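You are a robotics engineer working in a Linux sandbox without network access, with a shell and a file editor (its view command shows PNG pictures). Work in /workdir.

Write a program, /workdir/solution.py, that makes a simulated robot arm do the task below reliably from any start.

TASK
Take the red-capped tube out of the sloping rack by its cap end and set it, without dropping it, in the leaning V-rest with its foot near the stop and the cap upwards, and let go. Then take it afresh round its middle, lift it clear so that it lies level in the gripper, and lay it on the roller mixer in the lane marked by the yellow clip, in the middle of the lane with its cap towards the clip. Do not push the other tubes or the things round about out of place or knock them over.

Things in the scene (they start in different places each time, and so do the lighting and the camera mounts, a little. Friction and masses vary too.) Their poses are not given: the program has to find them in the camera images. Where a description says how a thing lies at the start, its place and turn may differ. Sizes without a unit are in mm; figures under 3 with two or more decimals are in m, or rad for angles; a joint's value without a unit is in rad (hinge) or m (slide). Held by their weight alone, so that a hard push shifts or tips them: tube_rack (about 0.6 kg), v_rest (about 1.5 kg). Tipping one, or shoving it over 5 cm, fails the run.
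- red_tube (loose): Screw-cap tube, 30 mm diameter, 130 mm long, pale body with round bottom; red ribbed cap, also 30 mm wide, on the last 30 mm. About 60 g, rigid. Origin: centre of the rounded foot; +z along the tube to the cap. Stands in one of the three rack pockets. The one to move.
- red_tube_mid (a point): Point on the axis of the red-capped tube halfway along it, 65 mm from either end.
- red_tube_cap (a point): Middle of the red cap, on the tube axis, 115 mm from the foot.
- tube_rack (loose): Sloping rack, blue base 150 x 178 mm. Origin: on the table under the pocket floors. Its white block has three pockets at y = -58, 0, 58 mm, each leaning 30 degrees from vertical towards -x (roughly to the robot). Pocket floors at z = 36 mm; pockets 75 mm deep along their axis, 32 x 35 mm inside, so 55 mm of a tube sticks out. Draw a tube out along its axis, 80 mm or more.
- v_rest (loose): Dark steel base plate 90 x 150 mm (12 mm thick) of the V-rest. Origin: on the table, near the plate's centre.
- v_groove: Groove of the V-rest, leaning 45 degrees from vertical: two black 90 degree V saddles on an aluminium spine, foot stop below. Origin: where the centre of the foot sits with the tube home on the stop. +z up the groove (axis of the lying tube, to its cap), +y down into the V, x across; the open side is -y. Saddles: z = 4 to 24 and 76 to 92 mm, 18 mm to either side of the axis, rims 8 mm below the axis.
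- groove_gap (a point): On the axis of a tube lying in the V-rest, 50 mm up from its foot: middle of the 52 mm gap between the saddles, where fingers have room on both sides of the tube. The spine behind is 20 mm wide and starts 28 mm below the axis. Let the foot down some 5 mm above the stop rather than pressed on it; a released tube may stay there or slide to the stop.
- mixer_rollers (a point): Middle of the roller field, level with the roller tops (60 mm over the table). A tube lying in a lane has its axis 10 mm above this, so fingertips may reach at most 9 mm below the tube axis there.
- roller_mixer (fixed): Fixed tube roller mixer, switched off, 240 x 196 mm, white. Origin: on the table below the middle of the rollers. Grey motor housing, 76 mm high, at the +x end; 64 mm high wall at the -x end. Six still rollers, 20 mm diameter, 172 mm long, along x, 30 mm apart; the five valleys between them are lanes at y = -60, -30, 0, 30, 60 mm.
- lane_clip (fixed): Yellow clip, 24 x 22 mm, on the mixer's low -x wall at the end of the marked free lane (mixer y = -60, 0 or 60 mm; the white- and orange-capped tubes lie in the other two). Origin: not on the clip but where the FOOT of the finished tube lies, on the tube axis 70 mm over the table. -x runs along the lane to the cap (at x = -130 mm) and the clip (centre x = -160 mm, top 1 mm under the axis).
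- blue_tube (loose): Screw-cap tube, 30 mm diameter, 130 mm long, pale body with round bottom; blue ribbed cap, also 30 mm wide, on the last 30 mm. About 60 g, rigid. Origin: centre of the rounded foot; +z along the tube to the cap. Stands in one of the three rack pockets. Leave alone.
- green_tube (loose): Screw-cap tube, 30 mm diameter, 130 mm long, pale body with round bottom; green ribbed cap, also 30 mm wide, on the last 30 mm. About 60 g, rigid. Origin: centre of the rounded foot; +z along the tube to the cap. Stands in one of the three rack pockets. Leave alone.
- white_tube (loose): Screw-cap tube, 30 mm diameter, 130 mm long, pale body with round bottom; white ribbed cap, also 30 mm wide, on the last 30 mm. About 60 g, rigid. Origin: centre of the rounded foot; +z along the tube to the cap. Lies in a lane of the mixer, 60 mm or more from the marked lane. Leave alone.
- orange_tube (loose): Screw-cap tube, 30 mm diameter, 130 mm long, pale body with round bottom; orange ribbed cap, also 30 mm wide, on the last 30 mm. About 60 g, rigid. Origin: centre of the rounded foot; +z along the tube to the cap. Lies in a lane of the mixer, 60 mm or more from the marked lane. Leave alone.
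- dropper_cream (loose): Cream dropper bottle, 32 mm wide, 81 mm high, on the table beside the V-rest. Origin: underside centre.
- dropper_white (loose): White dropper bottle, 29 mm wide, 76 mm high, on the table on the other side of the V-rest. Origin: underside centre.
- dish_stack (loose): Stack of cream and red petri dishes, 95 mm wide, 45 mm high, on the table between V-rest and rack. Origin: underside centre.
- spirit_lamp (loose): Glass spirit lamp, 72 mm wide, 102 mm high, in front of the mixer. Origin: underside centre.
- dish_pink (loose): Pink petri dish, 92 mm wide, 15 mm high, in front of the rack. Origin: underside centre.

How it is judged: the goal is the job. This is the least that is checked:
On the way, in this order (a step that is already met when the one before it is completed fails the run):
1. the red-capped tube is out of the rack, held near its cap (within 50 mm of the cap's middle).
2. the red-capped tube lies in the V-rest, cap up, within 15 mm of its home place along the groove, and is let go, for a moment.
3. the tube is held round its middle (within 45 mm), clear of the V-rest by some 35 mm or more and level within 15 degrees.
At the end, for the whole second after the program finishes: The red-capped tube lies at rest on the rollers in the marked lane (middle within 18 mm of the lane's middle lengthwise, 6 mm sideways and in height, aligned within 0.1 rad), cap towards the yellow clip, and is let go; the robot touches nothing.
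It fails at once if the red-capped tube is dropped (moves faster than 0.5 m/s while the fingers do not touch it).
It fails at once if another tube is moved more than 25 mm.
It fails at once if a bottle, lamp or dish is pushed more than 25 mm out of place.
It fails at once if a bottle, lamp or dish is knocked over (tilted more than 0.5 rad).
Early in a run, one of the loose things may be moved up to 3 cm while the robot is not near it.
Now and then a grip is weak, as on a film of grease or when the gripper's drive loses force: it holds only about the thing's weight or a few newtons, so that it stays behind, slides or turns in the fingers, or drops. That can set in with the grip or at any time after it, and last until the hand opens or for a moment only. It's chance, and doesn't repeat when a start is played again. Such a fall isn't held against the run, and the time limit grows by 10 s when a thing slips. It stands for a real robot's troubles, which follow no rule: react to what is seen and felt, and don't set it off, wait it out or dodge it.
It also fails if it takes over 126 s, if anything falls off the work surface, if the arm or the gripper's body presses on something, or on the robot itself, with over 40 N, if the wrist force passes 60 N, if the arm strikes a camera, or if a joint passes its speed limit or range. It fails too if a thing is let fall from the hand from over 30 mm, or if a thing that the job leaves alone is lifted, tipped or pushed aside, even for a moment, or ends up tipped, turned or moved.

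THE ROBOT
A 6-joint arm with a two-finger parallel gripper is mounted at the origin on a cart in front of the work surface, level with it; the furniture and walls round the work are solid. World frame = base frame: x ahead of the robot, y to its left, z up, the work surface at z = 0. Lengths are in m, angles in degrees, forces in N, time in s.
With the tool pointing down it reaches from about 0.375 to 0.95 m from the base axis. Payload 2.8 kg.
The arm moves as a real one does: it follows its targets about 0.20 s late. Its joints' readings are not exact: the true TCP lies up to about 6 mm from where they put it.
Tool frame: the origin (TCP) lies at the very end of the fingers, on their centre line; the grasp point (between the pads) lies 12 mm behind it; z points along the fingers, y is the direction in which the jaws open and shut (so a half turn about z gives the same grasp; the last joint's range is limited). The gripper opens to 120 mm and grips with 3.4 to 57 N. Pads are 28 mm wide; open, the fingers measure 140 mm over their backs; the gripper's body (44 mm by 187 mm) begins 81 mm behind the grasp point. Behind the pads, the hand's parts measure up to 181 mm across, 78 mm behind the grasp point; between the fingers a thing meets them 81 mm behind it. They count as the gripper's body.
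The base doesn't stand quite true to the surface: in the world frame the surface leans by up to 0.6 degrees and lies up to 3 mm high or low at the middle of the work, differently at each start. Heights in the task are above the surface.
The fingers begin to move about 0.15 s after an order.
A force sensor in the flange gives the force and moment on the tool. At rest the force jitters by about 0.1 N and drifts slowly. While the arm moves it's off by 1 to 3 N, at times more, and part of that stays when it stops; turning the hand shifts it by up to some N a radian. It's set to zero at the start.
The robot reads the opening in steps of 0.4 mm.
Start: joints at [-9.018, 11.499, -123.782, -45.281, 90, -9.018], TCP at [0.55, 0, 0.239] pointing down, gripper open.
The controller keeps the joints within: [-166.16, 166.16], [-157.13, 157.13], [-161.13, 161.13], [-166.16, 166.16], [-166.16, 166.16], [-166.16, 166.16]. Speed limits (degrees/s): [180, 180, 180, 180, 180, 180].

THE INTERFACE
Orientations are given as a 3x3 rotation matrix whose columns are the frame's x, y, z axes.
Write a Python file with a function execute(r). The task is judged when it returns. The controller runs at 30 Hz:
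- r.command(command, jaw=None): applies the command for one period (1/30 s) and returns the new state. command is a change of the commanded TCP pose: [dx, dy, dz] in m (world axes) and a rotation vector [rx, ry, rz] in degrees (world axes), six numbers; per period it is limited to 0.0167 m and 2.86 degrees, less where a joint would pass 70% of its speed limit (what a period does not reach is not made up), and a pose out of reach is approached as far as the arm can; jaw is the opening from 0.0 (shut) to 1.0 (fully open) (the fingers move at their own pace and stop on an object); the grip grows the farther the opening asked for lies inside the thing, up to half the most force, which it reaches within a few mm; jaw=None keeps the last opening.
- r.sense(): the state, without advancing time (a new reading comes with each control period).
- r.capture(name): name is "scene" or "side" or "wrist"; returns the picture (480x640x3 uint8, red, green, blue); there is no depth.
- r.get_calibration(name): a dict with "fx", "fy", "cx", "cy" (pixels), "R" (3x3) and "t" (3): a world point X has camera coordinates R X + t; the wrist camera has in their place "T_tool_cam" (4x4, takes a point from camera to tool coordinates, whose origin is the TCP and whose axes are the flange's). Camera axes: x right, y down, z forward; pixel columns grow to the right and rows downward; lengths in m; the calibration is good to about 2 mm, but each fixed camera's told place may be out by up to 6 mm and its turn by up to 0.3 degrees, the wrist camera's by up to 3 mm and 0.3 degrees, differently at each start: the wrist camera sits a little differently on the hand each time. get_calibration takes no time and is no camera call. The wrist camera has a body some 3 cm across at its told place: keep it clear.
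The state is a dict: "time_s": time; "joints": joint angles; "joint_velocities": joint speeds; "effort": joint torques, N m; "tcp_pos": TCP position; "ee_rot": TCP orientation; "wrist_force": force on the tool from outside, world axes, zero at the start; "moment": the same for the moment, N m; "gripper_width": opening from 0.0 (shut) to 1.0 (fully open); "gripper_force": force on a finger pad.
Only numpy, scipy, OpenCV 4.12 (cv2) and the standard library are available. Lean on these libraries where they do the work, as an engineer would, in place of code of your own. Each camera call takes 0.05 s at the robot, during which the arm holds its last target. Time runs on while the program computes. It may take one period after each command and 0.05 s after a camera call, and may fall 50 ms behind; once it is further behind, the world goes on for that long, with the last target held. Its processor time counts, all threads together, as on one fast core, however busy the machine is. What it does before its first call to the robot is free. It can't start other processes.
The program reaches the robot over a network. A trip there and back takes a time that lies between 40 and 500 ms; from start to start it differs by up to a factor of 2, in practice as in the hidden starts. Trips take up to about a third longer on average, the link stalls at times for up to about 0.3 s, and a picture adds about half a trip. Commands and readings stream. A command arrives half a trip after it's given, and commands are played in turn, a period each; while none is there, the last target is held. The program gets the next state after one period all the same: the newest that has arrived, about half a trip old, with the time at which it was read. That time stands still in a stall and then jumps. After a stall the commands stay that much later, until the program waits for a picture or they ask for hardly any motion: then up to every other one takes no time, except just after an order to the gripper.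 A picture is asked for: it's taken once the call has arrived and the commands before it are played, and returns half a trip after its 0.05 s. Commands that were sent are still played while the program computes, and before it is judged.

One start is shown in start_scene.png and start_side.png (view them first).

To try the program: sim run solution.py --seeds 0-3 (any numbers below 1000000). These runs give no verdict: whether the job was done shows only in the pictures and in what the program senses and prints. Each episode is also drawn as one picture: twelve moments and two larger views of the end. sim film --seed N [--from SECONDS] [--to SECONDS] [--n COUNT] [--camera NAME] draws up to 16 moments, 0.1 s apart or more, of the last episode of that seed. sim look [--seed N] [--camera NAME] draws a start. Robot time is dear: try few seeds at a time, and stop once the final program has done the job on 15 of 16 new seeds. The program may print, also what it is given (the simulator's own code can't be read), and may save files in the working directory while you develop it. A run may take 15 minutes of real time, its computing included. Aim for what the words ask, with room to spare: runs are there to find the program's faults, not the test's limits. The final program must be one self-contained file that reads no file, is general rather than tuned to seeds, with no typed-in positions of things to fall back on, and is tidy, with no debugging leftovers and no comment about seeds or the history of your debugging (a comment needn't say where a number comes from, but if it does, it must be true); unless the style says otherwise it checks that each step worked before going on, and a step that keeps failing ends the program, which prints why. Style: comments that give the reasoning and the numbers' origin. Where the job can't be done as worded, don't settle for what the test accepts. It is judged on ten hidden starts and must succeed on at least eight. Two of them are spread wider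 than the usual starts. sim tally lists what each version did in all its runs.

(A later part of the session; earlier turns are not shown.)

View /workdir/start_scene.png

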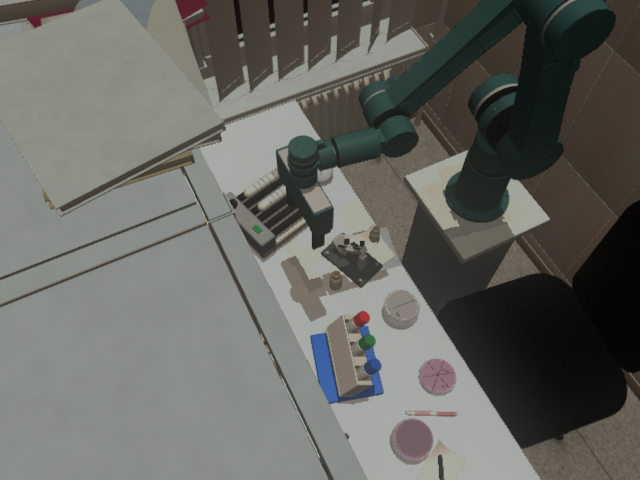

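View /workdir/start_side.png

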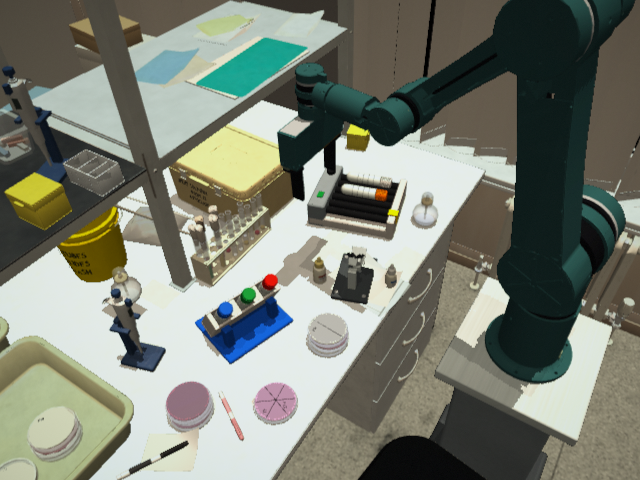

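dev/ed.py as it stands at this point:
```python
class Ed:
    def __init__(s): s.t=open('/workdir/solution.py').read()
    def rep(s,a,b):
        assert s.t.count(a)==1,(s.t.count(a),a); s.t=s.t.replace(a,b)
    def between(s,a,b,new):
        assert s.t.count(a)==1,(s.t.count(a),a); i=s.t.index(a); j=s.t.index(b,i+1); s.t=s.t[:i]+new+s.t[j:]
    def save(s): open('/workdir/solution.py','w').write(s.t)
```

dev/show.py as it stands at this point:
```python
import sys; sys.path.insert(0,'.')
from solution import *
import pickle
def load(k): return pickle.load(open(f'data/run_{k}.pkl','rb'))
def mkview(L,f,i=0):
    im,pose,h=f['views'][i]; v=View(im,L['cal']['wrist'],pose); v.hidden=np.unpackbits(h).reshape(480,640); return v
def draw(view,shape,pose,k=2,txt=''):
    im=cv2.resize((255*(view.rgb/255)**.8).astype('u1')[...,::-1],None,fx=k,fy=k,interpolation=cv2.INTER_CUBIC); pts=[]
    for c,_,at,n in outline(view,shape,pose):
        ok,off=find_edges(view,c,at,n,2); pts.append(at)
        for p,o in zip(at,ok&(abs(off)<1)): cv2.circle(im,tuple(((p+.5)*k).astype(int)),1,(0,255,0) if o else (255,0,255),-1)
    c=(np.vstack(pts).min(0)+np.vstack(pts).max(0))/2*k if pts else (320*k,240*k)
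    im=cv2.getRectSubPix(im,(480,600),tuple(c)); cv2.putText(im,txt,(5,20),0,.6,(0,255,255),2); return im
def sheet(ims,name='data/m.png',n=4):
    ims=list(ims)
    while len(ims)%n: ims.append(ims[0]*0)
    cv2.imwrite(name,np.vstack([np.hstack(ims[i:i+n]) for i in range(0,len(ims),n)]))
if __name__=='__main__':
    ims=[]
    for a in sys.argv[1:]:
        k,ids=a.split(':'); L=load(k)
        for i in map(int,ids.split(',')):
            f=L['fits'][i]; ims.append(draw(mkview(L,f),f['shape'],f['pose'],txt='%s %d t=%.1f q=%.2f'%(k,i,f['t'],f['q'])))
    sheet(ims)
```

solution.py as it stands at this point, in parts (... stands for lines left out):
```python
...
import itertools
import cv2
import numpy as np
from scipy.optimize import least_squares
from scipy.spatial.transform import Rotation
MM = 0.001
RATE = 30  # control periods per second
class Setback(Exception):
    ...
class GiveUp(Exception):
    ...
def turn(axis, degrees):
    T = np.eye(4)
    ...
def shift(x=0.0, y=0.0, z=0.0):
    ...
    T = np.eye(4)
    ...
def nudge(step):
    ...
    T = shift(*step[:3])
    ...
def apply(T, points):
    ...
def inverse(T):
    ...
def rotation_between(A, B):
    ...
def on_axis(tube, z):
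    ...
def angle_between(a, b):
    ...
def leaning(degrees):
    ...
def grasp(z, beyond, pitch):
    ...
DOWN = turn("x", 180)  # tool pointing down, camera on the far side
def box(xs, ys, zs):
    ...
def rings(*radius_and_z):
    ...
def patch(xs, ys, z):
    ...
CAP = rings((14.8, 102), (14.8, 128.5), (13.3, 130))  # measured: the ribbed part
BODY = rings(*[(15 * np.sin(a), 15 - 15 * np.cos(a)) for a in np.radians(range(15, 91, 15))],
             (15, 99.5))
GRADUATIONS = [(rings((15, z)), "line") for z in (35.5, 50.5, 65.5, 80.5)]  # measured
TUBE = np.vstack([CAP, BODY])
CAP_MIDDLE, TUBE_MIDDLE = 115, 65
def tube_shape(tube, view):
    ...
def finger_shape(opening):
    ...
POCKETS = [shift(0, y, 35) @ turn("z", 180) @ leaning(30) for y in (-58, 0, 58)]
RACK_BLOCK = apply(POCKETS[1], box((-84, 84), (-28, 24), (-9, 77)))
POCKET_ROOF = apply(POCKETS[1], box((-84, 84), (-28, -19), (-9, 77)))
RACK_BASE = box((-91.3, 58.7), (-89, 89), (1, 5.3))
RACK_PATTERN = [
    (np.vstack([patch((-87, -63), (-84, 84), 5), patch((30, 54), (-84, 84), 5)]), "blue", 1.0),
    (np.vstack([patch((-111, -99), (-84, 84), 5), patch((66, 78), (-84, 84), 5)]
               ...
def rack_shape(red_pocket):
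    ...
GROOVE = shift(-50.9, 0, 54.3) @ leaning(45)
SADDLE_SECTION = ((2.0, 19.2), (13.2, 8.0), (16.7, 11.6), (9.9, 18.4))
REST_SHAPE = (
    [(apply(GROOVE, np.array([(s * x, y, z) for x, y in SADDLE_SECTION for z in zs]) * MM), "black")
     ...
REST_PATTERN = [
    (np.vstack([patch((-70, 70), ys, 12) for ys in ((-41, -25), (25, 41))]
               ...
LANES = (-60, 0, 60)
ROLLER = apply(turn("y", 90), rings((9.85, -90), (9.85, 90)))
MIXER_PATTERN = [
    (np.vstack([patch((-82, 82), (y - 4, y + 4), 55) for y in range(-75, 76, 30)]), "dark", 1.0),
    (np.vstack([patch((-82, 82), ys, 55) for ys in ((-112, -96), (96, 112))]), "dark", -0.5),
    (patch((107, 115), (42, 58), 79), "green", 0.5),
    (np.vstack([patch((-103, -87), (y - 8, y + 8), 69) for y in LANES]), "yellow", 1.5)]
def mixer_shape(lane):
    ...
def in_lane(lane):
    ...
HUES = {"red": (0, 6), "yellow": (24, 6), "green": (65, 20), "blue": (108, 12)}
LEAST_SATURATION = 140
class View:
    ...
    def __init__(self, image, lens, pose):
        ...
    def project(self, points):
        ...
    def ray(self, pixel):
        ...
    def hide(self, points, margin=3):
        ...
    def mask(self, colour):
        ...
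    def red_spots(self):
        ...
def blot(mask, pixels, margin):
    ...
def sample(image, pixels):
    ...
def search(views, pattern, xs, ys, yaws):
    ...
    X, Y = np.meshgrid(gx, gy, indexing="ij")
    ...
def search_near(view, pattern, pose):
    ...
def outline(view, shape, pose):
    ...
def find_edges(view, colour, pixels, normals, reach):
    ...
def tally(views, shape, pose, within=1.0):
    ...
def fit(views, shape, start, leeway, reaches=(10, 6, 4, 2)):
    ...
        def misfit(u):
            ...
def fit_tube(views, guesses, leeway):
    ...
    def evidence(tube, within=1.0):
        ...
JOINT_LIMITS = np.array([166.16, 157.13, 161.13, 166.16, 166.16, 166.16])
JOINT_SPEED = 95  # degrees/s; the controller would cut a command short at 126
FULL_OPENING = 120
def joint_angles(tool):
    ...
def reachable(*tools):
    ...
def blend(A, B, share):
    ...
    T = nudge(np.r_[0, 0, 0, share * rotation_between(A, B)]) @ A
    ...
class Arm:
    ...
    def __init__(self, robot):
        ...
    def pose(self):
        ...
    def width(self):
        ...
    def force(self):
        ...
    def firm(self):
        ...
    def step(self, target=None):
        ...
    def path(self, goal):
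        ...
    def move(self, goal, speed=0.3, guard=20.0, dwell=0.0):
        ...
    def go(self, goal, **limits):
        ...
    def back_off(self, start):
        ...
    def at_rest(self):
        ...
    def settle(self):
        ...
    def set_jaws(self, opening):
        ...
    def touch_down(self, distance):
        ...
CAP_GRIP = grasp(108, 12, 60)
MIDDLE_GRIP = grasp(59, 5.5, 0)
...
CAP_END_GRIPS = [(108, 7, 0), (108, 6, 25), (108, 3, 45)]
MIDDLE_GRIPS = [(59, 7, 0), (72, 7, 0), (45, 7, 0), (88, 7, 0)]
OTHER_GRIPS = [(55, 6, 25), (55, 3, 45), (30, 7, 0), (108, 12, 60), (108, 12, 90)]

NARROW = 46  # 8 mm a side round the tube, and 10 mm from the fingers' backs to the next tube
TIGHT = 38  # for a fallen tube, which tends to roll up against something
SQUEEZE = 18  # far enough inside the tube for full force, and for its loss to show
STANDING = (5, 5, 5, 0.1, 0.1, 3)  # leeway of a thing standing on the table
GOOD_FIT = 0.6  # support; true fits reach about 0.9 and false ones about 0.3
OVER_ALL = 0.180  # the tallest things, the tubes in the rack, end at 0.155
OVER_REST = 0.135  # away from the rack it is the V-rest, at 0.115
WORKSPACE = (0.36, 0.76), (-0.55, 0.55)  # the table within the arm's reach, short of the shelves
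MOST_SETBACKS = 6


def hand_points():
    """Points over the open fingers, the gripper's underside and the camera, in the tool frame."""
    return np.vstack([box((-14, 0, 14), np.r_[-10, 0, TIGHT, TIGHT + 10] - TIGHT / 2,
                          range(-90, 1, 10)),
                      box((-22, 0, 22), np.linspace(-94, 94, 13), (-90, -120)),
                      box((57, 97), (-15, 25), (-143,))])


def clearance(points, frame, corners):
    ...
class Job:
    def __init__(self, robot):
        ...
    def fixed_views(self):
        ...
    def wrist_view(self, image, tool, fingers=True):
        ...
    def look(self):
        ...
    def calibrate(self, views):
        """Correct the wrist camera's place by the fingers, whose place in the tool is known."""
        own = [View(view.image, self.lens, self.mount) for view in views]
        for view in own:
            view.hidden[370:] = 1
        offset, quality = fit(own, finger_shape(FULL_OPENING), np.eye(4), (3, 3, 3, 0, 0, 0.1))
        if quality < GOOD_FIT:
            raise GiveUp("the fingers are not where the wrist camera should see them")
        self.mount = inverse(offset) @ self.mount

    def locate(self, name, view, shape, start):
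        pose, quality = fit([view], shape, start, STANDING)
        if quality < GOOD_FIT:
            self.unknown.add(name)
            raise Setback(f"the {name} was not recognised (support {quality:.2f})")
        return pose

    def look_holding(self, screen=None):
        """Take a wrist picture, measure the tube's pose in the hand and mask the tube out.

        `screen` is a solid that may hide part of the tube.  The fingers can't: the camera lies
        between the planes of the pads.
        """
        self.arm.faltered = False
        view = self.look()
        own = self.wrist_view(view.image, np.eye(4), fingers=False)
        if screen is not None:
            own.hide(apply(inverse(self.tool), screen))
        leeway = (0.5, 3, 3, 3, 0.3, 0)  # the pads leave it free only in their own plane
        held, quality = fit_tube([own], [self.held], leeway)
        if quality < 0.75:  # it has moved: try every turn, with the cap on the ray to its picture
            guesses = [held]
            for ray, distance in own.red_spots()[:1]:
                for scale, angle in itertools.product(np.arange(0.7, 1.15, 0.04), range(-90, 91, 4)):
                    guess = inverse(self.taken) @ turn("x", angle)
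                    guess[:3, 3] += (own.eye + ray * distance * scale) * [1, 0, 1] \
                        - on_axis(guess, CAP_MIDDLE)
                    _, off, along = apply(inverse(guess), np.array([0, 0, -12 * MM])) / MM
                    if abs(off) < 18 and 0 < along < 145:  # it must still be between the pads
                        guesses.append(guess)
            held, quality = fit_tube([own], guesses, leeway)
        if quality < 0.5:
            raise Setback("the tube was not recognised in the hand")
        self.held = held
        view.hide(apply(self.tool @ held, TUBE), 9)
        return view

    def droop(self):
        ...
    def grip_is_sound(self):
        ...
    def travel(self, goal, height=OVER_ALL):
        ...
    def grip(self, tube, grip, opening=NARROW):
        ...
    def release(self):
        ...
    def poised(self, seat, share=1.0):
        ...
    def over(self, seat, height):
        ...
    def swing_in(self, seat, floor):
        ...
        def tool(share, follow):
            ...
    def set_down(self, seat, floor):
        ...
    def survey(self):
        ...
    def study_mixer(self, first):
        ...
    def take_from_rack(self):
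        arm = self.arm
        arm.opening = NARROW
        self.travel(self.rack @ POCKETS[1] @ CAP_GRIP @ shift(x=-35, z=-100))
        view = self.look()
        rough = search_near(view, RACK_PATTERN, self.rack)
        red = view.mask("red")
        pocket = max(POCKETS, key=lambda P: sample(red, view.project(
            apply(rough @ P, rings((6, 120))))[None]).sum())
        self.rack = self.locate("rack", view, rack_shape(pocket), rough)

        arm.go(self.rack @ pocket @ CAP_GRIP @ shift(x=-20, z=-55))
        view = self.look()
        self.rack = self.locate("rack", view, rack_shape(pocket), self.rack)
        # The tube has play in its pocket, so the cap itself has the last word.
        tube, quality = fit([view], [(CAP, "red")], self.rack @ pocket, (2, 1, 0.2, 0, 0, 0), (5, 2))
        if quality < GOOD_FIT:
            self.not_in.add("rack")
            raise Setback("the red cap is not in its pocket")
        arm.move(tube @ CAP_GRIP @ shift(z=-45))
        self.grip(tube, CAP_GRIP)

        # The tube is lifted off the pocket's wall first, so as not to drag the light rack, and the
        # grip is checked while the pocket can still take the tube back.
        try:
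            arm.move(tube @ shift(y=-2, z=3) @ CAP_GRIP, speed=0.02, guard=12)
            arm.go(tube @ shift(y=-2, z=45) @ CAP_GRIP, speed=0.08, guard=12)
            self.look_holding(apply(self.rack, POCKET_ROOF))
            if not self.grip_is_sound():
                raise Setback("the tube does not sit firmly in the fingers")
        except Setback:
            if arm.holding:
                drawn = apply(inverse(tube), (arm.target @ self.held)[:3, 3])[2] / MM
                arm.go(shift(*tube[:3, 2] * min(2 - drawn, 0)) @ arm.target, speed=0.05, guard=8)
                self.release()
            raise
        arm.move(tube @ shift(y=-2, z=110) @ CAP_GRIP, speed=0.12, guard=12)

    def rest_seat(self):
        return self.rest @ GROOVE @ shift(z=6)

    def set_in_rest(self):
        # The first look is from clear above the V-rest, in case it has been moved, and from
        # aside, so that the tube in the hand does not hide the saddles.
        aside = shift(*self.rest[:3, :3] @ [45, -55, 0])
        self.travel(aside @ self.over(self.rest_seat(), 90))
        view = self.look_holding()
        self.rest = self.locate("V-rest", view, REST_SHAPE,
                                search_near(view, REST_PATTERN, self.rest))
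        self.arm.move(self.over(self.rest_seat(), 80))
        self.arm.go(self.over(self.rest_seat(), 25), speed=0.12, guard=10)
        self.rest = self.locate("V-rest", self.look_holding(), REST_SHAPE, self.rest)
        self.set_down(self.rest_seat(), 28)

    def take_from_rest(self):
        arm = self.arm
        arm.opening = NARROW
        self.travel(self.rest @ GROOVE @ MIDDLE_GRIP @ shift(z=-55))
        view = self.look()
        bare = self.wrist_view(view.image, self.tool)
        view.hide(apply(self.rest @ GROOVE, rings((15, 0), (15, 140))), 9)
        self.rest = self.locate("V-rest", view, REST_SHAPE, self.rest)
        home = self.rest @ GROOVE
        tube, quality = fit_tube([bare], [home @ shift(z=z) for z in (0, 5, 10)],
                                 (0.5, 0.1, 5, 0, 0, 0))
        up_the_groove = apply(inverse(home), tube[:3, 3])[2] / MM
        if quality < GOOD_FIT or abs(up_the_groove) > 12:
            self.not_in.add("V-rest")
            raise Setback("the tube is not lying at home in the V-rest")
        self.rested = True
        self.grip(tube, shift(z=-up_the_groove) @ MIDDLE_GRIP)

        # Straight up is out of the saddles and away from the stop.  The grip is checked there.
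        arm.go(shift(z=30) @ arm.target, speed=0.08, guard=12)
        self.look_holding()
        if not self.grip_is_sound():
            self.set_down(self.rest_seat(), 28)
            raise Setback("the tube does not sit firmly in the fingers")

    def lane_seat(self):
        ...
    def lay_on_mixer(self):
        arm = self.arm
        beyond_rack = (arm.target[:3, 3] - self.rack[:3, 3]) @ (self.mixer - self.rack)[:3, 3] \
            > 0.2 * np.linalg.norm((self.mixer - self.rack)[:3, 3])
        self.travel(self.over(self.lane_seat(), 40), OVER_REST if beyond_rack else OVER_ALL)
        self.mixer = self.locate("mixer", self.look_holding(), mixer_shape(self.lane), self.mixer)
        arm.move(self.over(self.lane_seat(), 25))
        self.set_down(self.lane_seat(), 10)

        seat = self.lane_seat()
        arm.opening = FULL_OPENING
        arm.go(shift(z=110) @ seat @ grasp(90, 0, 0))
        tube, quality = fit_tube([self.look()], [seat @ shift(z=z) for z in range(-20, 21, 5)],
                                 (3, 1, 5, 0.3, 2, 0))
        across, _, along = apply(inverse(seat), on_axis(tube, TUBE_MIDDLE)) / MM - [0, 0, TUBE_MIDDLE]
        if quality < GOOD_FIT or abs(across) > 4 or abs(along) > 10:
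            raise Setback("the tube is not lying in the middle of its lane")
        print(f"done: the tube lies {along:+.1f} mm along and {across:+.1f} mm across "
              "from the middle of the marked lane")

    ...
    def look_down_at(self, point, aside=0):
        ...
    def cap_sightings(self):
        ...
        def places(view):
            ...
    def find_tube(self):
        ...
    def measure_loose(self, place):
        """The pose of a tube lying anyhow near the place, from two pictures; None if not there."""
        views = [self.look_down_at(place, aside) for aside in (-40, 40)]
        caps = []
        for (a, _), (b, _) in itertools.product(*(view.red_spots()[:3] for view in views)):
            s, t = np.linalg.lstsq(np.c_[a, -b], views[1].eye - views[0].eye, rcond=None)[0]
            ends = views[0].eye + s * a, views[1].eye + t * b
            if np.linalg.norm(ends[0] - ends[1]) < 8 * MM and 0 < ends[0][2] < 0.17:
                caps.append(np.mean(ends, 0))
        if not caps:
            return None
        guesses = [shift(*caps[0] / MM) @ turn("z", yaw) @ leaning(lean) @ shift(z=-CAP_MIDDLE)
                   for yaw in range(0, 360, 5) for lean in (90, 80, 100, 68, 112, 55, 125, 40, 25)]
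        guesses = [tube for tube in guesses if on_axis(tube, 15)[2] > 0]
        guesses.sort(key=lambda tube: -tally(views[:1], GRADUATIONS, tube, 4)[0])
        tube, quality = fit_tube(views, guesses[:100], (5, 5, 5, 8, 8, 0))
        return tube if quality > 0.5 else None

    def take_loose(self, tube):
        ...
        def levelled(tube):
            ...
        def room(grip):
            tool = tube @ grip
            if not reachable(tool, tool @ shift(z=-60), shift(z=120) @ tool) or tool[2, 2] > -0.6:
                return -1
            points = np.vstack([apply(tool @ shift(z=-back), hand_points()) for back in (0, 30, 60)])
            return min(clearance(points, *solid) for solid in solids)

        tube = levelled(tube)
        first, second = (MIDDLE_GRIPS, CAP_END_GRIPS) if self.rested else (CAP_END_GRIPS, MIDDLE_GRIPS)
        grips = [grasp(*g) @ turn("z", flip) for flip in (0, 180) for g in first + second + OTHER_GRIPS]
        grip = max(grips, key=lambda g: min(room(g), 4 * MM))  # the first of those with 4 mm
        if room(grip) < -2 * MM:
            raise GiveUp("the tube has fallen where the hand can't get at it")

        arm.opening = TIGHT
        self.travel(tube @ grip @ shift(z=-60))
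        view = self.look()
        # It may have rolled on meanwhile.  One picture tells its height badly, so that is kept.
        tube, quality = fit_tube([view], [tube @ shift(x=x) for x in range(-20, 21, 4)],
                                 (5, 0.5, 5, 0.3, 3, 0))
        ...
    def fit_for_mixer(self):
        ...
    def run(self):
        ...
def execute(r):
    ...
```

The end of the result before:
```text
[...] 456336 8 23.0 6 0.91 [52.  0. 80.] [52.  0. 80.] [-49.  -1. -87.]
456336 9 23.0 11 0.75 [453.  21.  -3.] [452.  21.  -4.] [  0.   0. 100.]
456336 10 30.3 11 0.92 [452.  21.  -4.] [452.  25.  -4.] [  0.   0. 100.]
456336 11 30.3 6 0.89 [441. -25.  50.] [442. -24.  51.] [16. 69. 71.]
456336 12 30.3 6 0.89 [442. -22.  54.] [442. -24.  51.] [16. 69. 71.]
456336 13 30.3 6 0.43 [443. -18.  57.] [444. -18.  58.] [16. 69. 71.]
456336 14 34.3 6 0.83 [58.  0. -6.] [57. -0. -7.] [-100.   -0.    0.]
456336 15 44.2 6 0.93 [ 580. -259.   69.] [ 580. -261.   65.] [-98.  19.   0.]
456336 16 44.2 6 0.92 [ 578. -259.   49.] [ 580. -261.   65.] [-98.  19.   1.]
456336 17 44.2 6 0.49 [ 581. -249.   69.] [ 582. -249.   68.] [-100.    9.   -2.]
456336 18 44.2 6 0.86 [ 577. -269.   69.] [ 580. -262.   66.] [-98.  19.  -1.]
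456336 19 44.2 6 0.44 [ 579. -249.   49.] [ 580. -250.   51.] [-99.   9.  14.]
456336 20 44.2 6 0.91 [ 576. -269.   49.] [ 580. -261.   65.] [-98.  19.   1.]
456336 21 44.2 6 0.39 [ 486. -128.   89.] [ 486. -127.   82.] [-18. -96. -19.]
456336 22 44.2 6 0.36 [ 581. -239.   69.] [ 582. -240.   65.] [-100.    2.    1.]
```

```bash
cd /workdir; python3 - <<'E'
import sys; sys.path.insert(0,'dev')
from ed import Ed
e=Ed()
e.between("    def set_in_rest(self)","    def take_from_rest",'''    def set_in_rest(self):
        # The first look is from clear above the V-rest, in case it has been moved, and from
        # aside, so that the tube in the hand does not hide the saddles.
        self.travel(self.rest @ shift(45, -55, 95) @ GROOVE @ CAP_GRIP)
        view = self.look_holding()
        self.rest = self.locate("V-rest", view, REST_SHAPE,
                                search_near(view, REST_PATTERN, self.rest))
        self.travel(self.over(self.rest_seat(), 25), OVER_REST)
        self.rest = refined(self.look_holding(), REST_SHAPE, self.rest)
        self.set_down(self.rest_seat(), REST_FLOOR)

''')
e.rep("self.set_down(self.rest_seat(), 28)","self.set_down(self.rest_seat(), REST_FLOOR)")
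e.rep("self.set_down(self.lane_seat(), 10)","self.set_down(self.lane_seat(), MIXER_FLOOR)")
e.rep('''self.mixer = self.locate("mixer", self.look_holding(), mixer_shape(self.lane), self.mixer)''','''self.mixer = refined(self.look_holding(), mixer_shape(self.lane), self.mixer)''')
e.rep('''self.rack = self.locate("rack", view, rack_shape(pocket), self.rack)''','''self.rack = refined(view, rack_shape(pocket), self.rack)''')
e.rep('''        self.rest = self.locate("V-rest", view, REST_SHAPE, self.rest)
''','''        self.rest = refined(view, REST_SHAPE, self.rest)
''')
e.rep("WORKSPACE = (0.36","REST_FLOOR, MIXER_FLOOR = 28, 10  # from the tube's axis down to the spine, and to the rollers\nWORKSPACE = (0.36")
e.rep("GOOD_FIT = 0.6  # support; true fits reach about 0.9 and false ones about 0.3","GOOD_FIT = 0.5  # support; true fits reach about 0.9, less if partly covered, false ones 0.2")
e.rep('''def hand_points''','''def refined(view, shape, pose):
    """A station's pose after a closer look; the pose as it was if that shows too little of it."""
    closer, quality = fit([view], shape, pose, STANDING)
    return closer if quality >= GOOD_FIT else pose


def hand_points''')
e.rep('''        tube, quality = fit_tube(views, guesses[:100], (5, 5, 5, 8, 8, 0))
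        return tube if quality > 0.5 else None''','''        leeway = (5, 5, 5, 8, 8, 0)
        tube, _ = fit_tube(views, guesses[:100], leeway)
        tube, quality = fit_tube(views, [tube], leeway)  # from a coarse guess it takes two goes
        return tube if quality >= GOOD_FIT else None''')
e.t=e.t.replace("quality < 0.5:","quality < GOOD_FIT:")
e.save()
E
cat > dev/probe2.py <<'E'
import pickle
def execute(r):
    d={}
    for n in ('scene','side','wrist'): d[n+'_cal']=r.get_calibration(n); d[n]=r.capture(n)
    d['s']=r.sense(); pickle.dump(d,open('/workdir/data/s_%06d.pkl'%(int(abs(d['scene_cal']['t'][0])*1e6)),'wb'))
E
sim run dev/probe2.py --seeds 100-135 | tail -1
cat > dev/coarse.py <<'E'
import sys; sys.path.insert(0,'dev')
from show import *
import glob
np.set_printoptions(precision=0,suppress=True)
ims=[]
for fn in sorted(glob.glob('data/s_*')):
    p=pickle.load(open(fn,'rb'))
    class R:
        def sense(s): return p['s']
        def get_calibration(s,n): return p[n+'_cal']
        def capture(s,n): return p[n]
        def command(s,*a): return p['s']
    j=Job(R()); first=j.survey(); V=j.fixed_views()
    yaw=lambda T:np.degrees(np.arctan2(T[1,0],T[0,0]))
    T,q=fit([first],REST_SHAPE,search_near(first,REST_PATTERN,j.rest),STANDING)
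    print(fn[7:13],*['%s %.0f'%(T[:2,3]*1e3,yaw(T)) for T in(j.rack,j.mixer,j.rest)],'rest q %.2f'%q,(T-j.rest)[:3,3]*1e3,'%.0f'%(yaw(T)-yaw(j.rest)))
    im=np.ascontiguousarray(p['side'][...,::-1])
    for T,P in((j.rack,RACK_BASE),(j.rest,REST_SHAPE[-1][0]),(j.mixer,box((-106,134),(-98,98),(60,)))):
        cv2.polylines(im,[cv2.convexHull(V[0].project(apply(T,P)).round().astype('i4'))],True,(255,0,255),1)
    ims.append(im[130:380,170:480])
sheet(ims,n=6)
E
python3 dev/coarse.py
```

View /workdir/data/m.png

```text
36 run
412773 [584. 278.] 27 [ 556. -250.] -6 [484.  18.] 99 rest q 0.89 [-6. -5. -7.] -2
413297 [532. 254.] 27 [ 572. -270.] 3 [480. -42.] 96 rest q 0.96 [-5.  0. -2.] 1
422153 [560. 294.] 6 [ 532. -358.] 12 [460. -18.] 99 rest q 0.90 [-9.  1. -2.] 2
423162 [592. 274.] 3 [ 588. -266.] 9 [500.  14.] 78 rest q 0.95 [-3. -8. -7.] -2
427160 [556. 254.] -27 [ 544. -186.] 15 [576.  46.] 93 rest q 0.92 [-1. -2. -3.] -0
428223 [608. 322.] -9 [ 536. -230.] -12 [536. 130.] 78 rest q 0.80 [ -1. -10.  -1.] -0
428377 [576. 262.] 6 [ 552. -310.] 6 [532. -58.] 99 rest q 0.99 [-2. -2. -2.] -1
430832 [624. 290.] 3 [ 564. -158.] 12 [560.  50.] 96 rest q 0.88 [ -1. -10.  -0.] 1
436037 [544. 294.] 6 [ 540. -230.] 3 [460. -14.] 81 rest q 0.93 [-4. -4. -0.] -0
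438929 [580. 282.] 0 [ 548. -222.] -9 [468.  -2.] 90 rest q 0.95 [-6. -0. -2.] -1
439191 [580. 310.] -21 [ 540. -218.] -15 [564.  22.] 78 rest q 0.97 [-3. -3. -5.] -1
439936 [552. 242.] 9 [ 544. -310.] -6 [496. -58.] 99 rest q 0.97 [  2. -13.  -6.] 2
442174 [568. 286.] -3 [ 552. -214.] -9 [484.  22.] 84 rest q 0.94 [-2. -4. -4.] -1
444876 [596. 318.] -15 [ 540. -310.] -15 [548.  70.] 75 rest q 0.98 [-1.  0. -3.] -2
444923 [644. 298.] -24 [ 552. -254.] -3 [576. -14.] 87 rest q 0.96 [-0. -3. -1.] -0
445253 [560. 254.] 3 [ 556. -262.] -9 [488.   2.] 84 rest q 0.96 [-3. -1. -1.] -2
447546 [592. 214.] -6 [ 572. -258.] 3 [528. -18.] 81 rest q 0.98 [ 0. -1. -2.] 1
448365 [592. 202.] -21 [ 540. -298.] -9 [520.  -6.] 81 rest q 0.99 [ 1. -1. -8.] -2
450612 [620. 246.] -27 [ 556. -274.] 3 [484.  30.] 105 rest q 0.96 [-2. -0. -4.] 1
452118 [620. 338.] 21 [ 576. -266.] -3 [572. 114.] 108 rest q 0.96 [-1.  1. -7.] -1
452463 [620. 230.] -6 [ 540. -218.] -15 [472.  42.] 78 rest q 0.93 [-3. -4. -3.] 2
454631 [564. 314.] 39 [ 524. -354.] 3 [444.  98.] 90 rest q 0.94 [-3. -0. -5.] -1
455762 [572. 242.] 6 [ 576. -322.] 15 [588. -86.] 72 rest q 0.32 [ 5. 12. -2.] 2
456343 [616. 254.] -6 [ 548. -306.] 3 [588. -46.] 96 rest q 0.98 [-3. -3. -5.] -0
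456497 [596. 302.] 9 [ 580. -286.] 3 [512. -26.] 78 rest q 0.99 [-5. -7. -5.] -1
458497 [608. 194.] 0 [ 564. -258.] -12 [548.  -6.] 87 rest q 0.98 [ 1. -5. -5.] -1
462717 [568. 266.] 24 [ 548. -290.] 3 [580. -38.] 90 rest q 0.94 [-2. -1. -1.] -3
463312 [600. 314.] -15 [ 576. -238.] 9 [500.  -2.] 84 rest q 0.95 [-1. -4. -3.] -2
463567 [644. 286.] -21 [ 552. -362.] 9 [472.  14.] 105 rest q 0.90 [-5.  2. -6.] -1
464094 [548. 282.] 36 [ 576. -278.] 15 [556.   6.] 102 rest q 0.87 [-5. -3. -4.] -0
464745 [592. 310.] 9 [ 576. -294.] 0 [500. -82.] 75 rest q 0.95 [-1. -7. -8.] 1
468596 [632. 290.] -18 [ 556. -318.] -6 [492. -26.] 90 rest q 0.93 [-9. -6. -4.] -3
468761 [608. 282.] -6 [ 532. -170.] -9 [552.  66.] 105 rest q 0.97 [-5. -4. -0.] -0
471966 [580. 322.] 15 [ 568. -326.] 12 [508.  86.] 99 rest q 0.96 [ 1.  1. -1.] -2
474089 [604. 310.] 24 [ 536. -274.] -12 [492.  70.] 75 rest q 0.89 [-6.  1. -8.] 1
476528 [604. 238.] -9 [ 580. -250.] -18 [504.  18.] 75 rest q 0.96 [-6. -3. -5.] -0
```

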